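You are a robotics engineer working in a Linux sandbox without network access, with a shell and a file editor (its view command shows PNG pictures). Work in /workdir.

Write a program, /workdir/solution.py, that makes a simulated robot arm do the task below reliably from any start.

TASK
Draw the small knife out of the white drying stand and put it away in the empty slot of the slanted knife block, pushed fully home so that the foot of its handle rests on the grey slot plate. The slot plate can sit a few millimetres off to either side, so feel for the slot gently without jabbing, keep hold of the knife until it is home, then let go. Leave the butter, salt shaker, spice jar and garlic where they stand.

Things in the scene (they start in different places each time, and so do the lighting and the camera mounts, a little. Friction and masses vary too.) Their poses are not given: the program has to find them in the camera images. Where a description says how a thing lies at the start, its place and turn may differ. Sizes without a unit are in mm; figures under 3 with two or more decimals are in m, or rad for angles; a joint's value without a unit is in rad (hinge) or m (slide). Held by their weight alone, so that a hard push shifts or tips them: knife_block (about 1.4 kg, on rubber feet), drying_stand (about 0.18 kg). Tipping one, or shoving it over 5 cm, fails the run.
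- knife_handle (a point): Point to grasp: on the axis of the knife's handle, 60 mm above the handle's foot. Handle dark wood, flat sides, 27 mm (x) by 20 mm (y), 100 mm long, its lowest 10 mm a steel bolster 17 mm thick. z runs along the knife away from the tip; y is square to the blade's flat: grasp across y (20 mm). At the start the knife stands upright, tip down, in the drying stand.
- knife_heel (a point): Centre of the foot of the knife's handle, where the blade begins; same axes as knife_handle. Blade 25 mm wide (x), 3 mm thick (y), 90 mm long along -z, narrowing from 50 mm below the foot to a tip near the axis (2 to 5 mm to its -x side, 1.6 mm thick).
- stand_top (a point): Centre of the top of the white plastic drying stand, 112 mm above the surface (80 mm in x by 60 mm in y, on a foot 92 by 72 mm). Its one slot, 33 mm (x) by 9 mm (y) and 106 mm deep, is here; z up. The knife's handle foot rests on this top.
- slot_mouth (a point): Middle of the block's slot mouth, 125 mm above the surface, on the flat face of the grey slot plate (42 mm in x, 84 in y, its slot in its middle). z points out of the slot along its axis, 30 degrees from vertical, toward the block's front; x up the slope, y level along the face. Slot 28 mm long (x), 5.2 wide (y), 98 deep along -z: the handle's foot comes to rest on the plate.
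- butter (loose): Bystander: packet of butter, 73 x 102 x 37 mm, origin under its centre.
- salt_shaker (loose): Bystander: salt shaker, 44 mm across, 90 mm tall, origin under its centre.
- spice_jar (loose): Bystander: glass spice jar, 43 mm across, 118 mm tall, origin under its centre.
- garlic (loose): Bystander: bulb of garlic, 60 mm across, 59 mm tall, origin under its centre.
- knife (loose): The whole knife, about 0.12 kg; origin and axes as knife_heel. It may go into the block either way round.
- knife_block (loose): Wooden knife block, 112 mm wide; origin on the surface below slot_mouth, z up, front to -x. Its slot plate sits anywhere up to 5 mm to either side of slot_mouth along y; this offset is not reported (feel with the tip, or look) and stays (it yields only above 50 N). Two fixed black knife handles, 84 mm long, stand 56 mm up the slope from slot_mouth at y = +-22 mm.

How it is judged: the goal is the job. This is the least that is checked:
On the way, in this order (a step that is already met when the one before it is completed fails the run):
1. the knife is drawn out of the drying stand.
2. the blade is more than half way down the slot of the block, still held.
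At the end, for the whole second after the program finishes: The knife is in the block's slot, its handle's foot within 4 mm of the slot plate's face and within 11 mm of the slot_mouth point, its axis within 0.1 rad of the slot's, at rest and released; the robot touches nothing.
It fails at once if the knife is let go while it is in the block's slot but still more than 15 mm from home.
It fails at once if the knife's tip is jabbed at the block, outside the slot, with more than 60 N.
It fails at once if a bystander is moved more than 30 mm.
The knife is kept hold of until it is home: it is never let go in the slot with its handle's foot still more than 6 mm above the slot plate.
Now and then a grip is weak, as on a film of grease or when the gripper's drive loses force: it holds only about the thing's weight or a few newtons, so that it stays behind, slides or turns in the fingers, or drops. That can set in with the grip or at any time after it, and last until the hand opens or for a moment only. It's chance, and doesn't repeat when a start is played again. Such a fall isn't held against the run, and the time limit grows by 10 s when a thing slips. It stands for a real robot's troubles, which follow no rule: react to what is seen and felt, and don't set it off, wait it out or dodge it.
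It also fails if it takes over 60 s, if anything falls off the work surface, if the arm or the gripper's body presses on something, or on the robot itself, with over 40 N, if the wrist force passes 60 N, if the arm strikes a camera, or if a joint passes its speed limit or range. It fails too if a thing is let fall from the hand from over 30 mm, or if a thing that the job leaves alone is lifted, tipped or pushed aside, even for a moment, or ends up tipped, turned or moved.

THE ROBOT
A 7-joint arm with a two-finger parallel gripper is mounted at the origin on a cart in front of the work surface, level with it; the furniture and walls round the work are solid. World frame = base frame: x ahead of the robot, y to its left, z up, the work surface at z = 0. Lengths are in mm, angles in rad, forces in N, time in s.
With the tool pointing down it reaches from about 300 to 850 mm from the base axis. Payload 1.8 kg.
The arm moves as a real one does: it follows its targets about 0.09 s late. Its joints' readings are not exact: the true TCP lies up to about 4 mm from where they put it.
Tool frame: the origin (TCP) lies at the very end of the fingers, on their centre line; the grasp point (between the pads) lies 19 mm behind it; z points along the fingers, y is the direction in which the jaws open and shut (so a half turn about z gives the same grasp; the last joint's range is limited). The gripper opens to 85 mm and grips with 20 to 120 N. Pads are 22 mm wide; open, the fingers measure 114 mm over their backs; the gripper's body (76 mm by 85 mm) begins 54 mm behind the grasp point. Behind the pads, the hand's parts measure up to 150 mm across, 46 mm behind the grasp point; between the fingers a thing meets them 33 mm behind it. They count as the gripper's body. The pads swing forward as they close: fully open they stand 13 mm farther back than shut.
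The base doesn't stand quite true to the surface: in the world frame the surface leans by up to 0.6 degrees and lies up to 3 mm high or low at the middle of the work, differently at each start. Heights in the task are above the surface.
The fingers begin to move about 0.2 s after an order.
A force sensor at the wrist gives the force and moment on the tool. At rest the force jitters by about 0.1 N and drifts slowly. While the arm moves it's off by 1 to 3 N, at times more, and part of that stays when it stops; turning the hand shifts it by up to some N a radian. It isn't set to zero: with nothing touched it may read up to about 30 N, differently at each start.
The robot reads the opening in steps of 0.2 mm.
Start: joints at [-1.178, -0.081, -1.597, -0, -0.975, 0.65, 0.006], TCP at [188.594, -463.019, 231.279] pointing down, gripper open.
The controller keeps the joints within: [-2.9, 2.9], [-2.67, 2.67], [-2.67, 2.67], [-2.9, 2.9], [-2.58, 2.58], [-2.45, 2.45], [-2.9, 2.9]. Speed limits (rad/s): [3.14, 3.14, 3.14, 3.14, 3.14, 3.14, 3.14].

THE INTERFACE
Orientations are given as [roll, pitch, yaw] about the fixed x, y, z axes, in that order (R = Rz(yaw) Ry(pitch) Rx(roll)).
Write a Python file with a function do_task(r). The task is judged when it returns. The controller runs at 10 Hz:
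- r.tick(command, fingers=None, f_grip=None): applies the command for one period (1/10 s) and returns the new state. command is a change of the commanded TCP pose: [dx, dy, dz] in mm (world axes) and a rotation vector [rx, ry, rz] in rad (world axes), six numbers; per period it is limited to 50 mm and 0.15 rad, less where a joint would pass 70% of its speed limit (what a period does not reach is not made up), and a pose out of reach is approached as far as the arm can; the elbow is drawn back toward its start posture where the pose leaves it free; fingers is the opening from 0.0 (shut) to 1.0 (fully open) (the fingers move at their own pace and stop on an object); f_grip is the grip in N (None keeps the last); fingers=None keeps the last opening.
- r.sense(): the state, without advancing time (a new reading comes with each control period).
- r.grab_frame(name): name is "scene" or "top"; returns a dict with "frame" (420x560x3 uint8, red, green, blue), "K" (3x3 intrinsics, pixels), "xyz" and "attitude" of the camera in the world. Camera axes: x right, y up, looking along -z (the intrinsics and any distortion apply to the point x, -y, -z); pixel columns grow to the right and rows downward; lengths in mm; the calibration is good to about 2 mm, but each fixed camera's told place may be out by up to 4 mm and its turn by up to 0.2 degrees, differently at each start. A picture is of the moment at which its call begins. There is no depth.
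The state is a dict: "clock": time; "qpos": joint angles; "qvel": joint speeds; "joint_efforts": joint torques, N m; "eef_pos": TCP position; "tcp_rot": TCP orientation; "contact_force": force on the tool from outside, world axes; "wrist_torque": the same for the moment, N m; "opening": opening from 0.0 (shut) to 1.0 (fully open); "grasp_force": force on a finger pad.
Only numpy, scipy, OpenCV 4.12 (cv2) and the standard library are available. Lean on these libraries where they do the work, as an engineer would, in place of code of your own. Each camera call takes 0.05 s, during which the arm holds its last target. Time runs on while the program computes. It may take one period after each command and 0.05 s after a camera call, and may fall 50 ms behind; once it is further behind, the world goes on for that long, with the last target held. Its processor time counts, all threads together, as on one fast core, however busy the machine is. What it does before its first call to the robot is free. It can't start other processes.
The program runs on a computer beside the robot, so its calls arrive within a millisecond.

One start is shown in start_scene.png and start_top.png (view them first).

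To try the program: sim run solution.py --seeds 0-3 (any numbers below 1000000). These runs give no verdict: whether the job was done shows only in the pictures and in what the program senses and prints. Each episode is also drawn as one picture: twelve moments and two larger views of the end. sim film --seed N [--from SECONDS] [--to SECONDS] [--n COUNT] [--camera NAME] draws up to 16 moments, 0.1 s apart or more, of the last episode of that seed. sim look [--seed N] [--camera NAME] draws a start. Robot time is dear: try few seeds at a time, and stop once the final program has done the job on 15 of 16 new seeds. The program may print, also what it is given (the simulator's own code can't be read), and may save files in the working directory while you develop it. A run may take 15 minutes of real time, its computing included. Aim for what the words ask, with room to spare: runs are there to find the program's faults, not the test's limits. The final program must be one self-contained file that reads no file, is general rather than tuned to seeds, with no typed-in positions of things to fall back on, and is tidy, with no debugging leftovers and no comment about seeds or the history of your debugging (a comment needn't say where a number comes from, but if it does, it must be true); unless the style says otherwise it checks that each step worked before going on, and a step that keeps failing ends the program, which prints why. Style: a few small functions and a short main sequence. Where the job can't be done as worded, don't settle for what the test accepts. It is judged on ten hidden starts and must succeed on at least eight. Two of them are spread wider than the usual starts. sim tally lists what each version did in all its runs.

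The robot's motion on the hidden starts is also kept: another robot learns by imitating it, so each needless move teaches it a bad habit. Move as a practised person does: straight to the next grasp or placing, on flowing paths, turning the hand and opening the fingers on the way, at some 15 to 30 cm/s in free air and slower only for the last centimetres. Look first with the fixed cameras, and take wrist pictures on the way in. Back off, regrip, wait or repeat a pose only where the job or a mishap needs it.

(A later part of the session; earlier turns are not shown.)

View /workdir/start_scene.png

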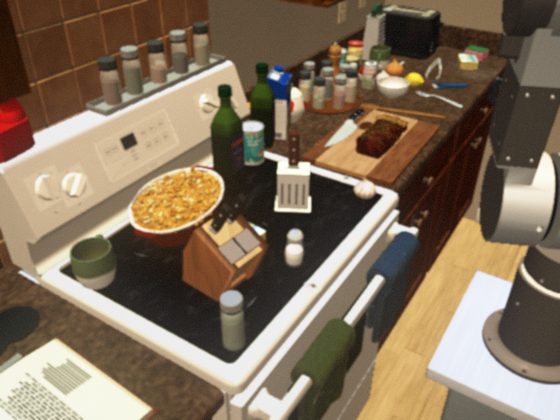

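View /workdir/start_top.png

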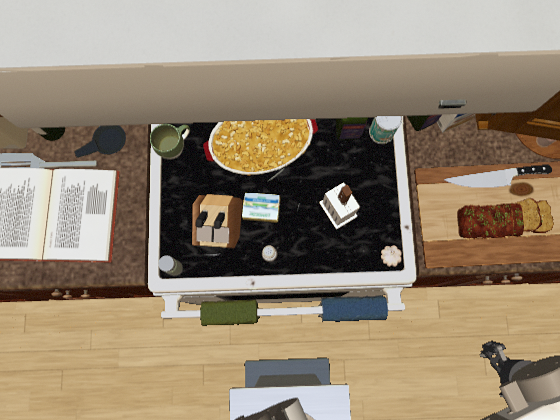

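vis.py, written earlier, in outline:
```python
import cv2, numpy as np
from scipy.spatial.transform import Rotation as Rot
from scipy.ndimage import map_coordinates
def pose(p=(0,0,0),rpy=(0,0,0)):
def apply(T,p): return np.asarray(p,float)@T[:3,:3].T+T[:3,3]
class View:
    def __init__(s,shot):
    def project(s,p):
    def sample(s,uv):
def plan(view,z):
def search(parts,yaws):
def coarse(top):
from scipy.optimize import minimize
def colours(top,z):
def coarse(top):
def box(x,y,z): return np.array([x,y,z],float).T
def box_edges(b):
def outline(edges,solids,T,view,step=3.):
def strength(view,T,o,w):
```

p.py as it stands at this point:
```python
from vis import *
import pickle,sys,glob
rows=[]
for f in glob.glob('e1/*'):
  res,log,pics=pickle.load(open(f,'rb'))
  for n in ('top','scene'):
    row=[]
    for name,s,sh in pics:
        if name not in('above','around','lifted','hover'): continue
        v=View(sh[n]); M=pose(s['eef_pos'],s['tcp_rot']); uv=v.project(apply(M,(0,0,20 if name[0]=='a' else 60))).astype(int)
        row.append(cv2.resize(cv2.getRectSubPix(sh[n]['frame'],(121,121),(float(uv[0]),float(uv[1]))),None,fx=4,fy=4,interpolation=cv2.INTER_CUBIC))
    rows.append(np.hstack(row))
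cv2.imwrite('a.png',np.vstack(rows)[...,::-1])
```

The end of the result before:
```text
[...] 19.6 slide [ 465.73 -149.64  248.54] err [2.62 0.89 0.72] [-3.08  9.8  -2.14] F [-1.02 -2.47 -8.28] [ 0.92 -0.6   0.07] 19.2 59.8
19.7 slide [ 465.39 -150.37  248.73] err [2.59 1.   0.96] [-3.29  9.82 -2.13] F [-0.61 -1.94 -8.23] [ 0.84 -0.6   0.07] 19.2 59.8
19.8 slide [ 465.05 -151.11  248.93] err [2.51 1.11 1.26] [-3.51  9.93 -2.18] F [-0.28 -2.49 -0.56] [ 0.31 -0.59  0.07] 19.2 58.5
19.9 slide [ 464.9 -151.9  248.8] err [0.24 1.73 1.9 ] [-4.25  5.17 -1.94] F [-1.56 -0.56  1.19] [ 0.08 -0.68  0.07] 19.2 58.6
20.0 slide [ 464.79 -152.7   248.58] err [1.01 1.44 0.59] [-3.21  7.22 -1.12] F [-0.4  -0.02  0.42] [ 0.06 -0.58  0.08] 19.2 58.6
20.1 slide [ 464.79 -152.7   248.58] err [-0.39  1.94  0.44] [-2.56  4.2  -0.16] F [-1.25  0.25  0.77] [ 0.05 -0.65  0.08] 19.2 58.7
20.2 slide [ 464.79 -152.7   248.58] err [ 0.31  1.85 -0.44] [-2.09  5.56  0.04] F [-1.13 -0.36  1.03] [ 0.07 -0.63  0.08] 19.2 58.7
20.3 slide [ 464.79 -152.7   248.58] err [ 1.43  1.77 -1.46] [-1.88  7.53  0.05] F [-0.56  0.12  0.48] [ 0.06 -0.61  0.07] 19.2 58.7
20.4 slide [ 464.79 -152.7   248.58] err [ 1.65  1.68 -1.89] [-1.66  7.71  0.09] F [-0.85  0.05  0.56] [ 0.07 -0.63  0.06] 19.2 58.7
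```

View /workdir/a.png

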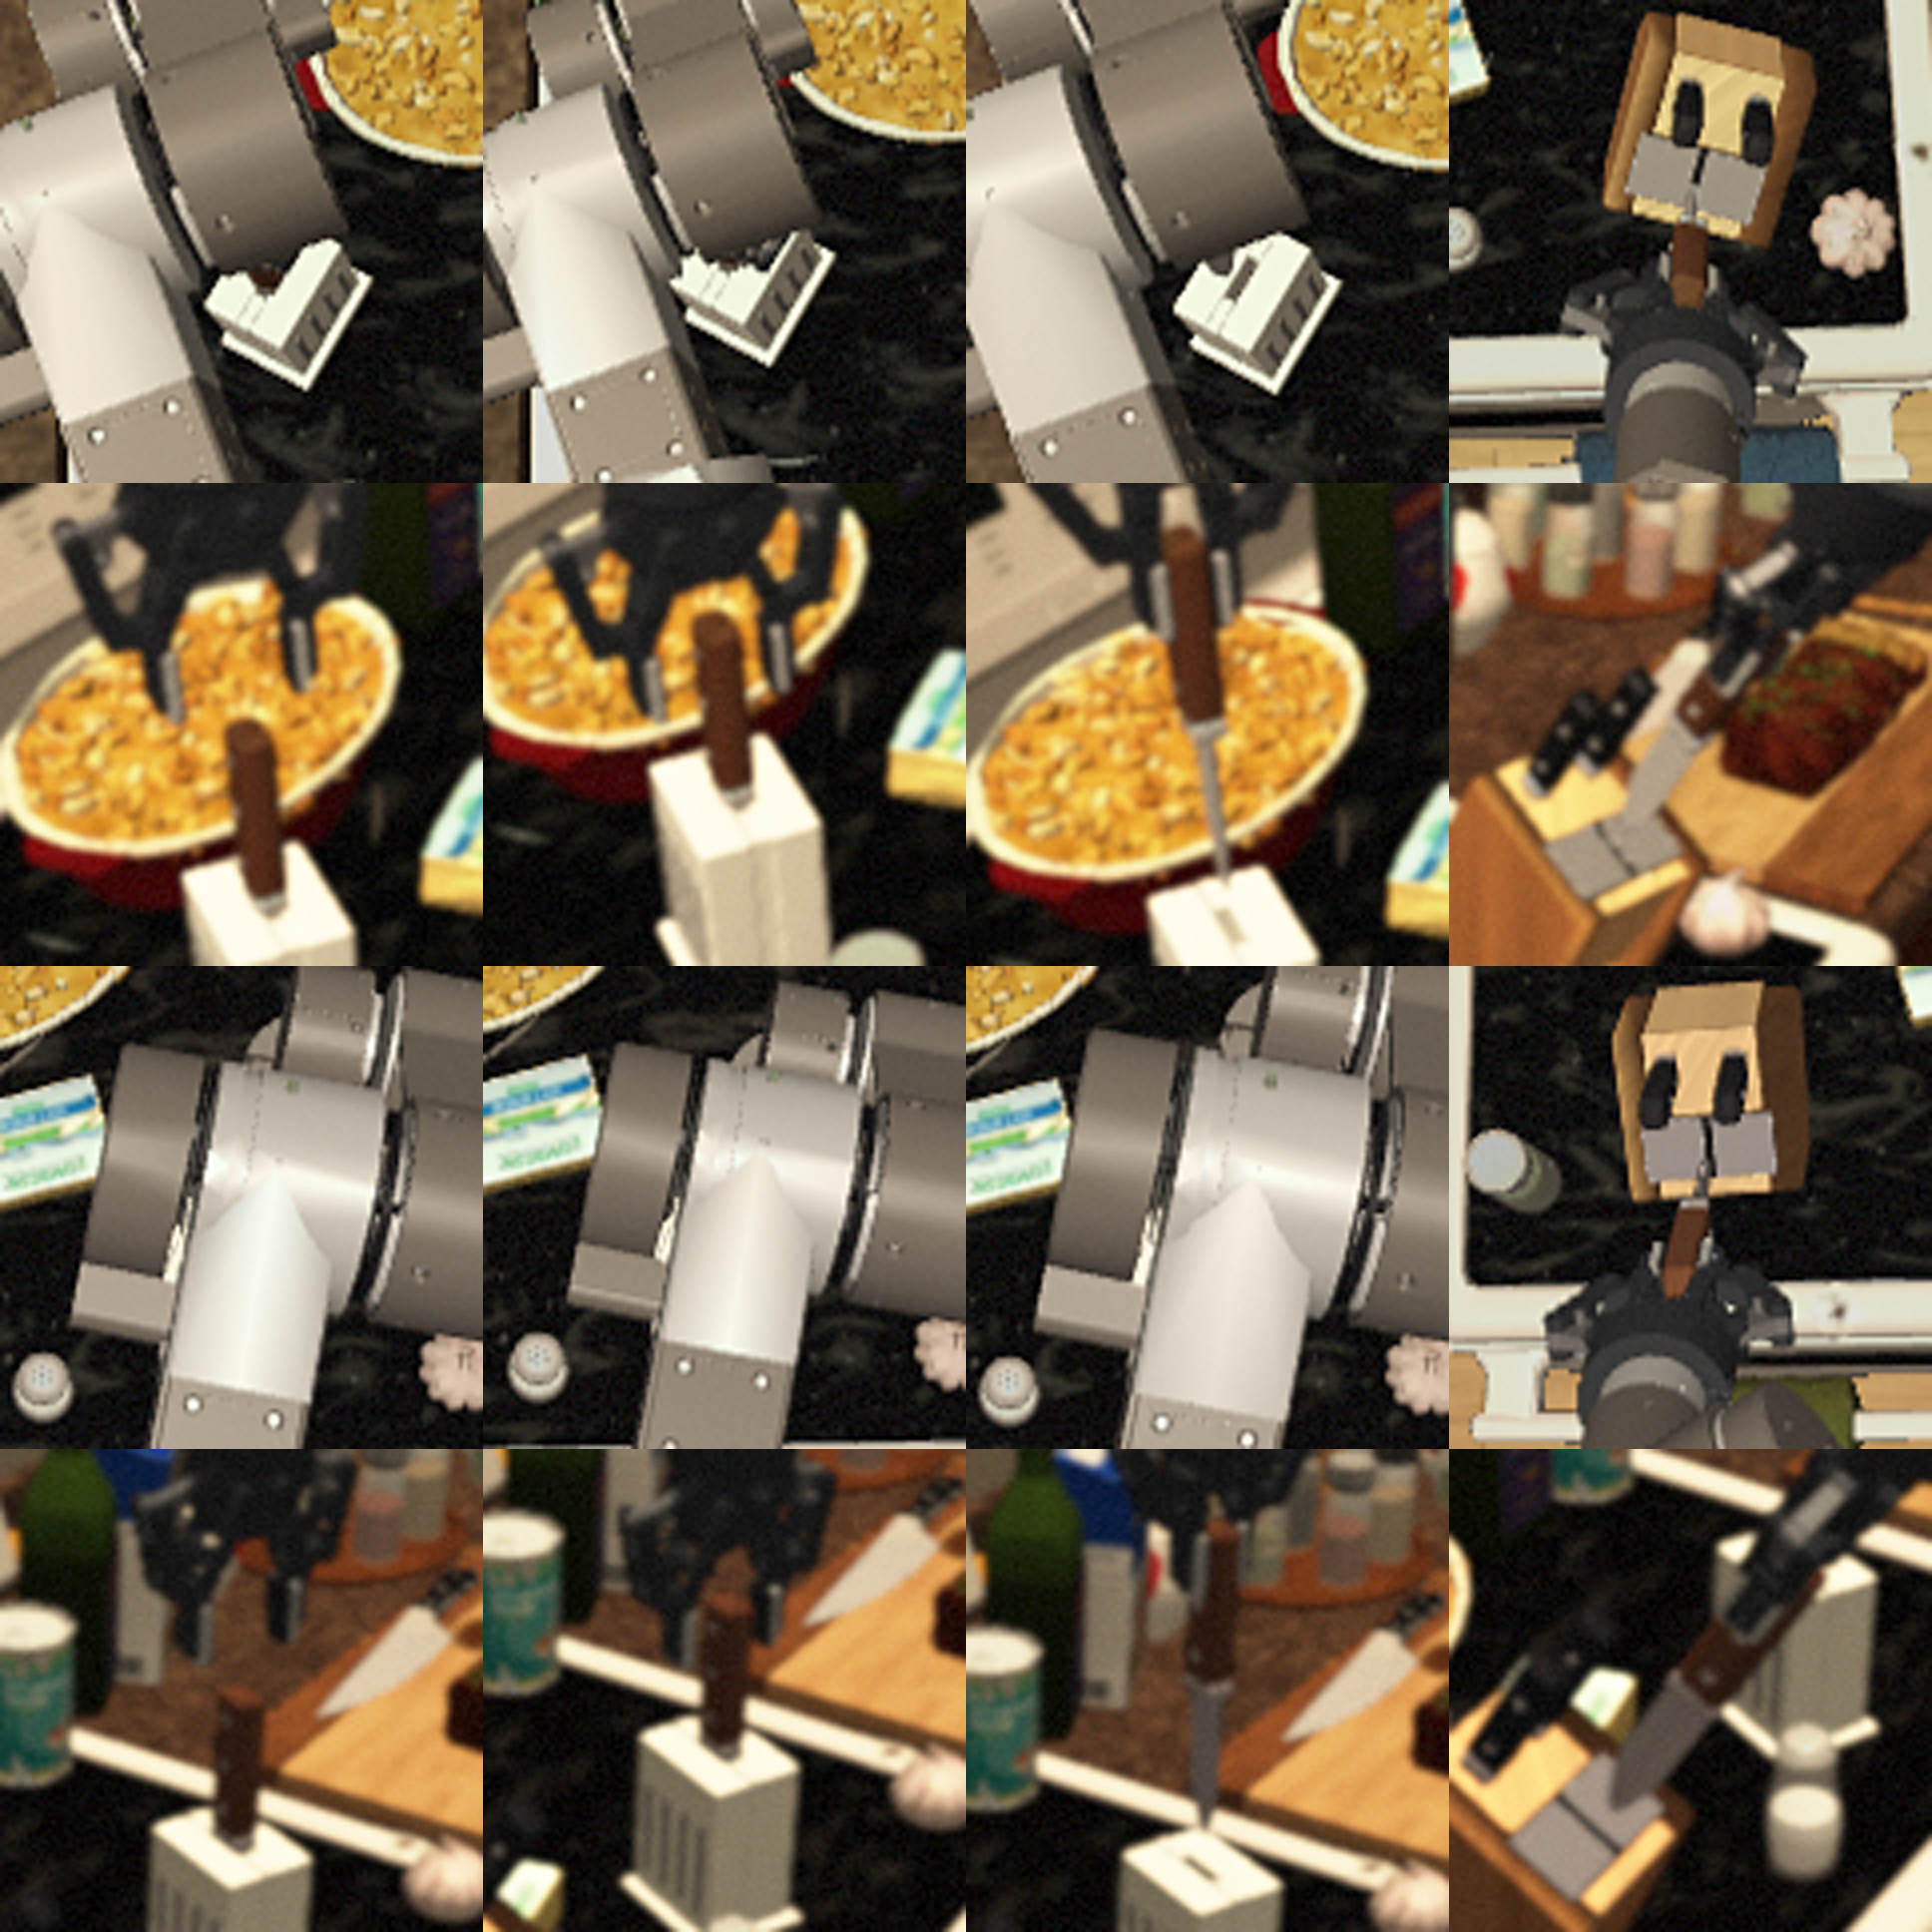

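```bash
cd /workdir; cat > p.py <<'E'
from vis import *
import pickle,sys,glob
rows=[]
for f in glob.glob('e1/*'):
  res,log,pics=pickle.load(open(f,'rb'))
  print(pics[0][1]['clock'],pics[0][1]['eef_pos'],pics[0][1]['tcp_rot'])
  for n in ('top','scene'):
    row=[]
    for name,s,sh in pics:
        if name not in('end','hover'): continue
        v=View(sh[n]); M=pose(s['eef_pos'],s['tcp_rot']); uv=v.project(apply(M,(0,0,60))).astype(int)
        df=np.clip(128+v.img-pics[0][2][n]['frame'],0,255).astype('u1')
        for im in (sh[n]['frame'],df): row.append(cv2.resize(cv2.getRectSubPix(im,(81,81),(float(uv[0]),float(uv[1]))),(480,480),interpolation=cv2.INTER_CUBIC))
    rows.append(np.hstack(row))
cv2.imwrite('a.png',np.vstack(rows)[...,::-1])
E
python3 p.py
```

View /workdir/a.png

```text
0.0 [ 188.54153673 -461.39497839  228.21939365] [-3.14033452  0.00805664 -1.1839265 ]
0.0 [ 188.5772881  -461.41229099  228.19127483] [-3.14030839  0.00802022 -1.18389577]
```

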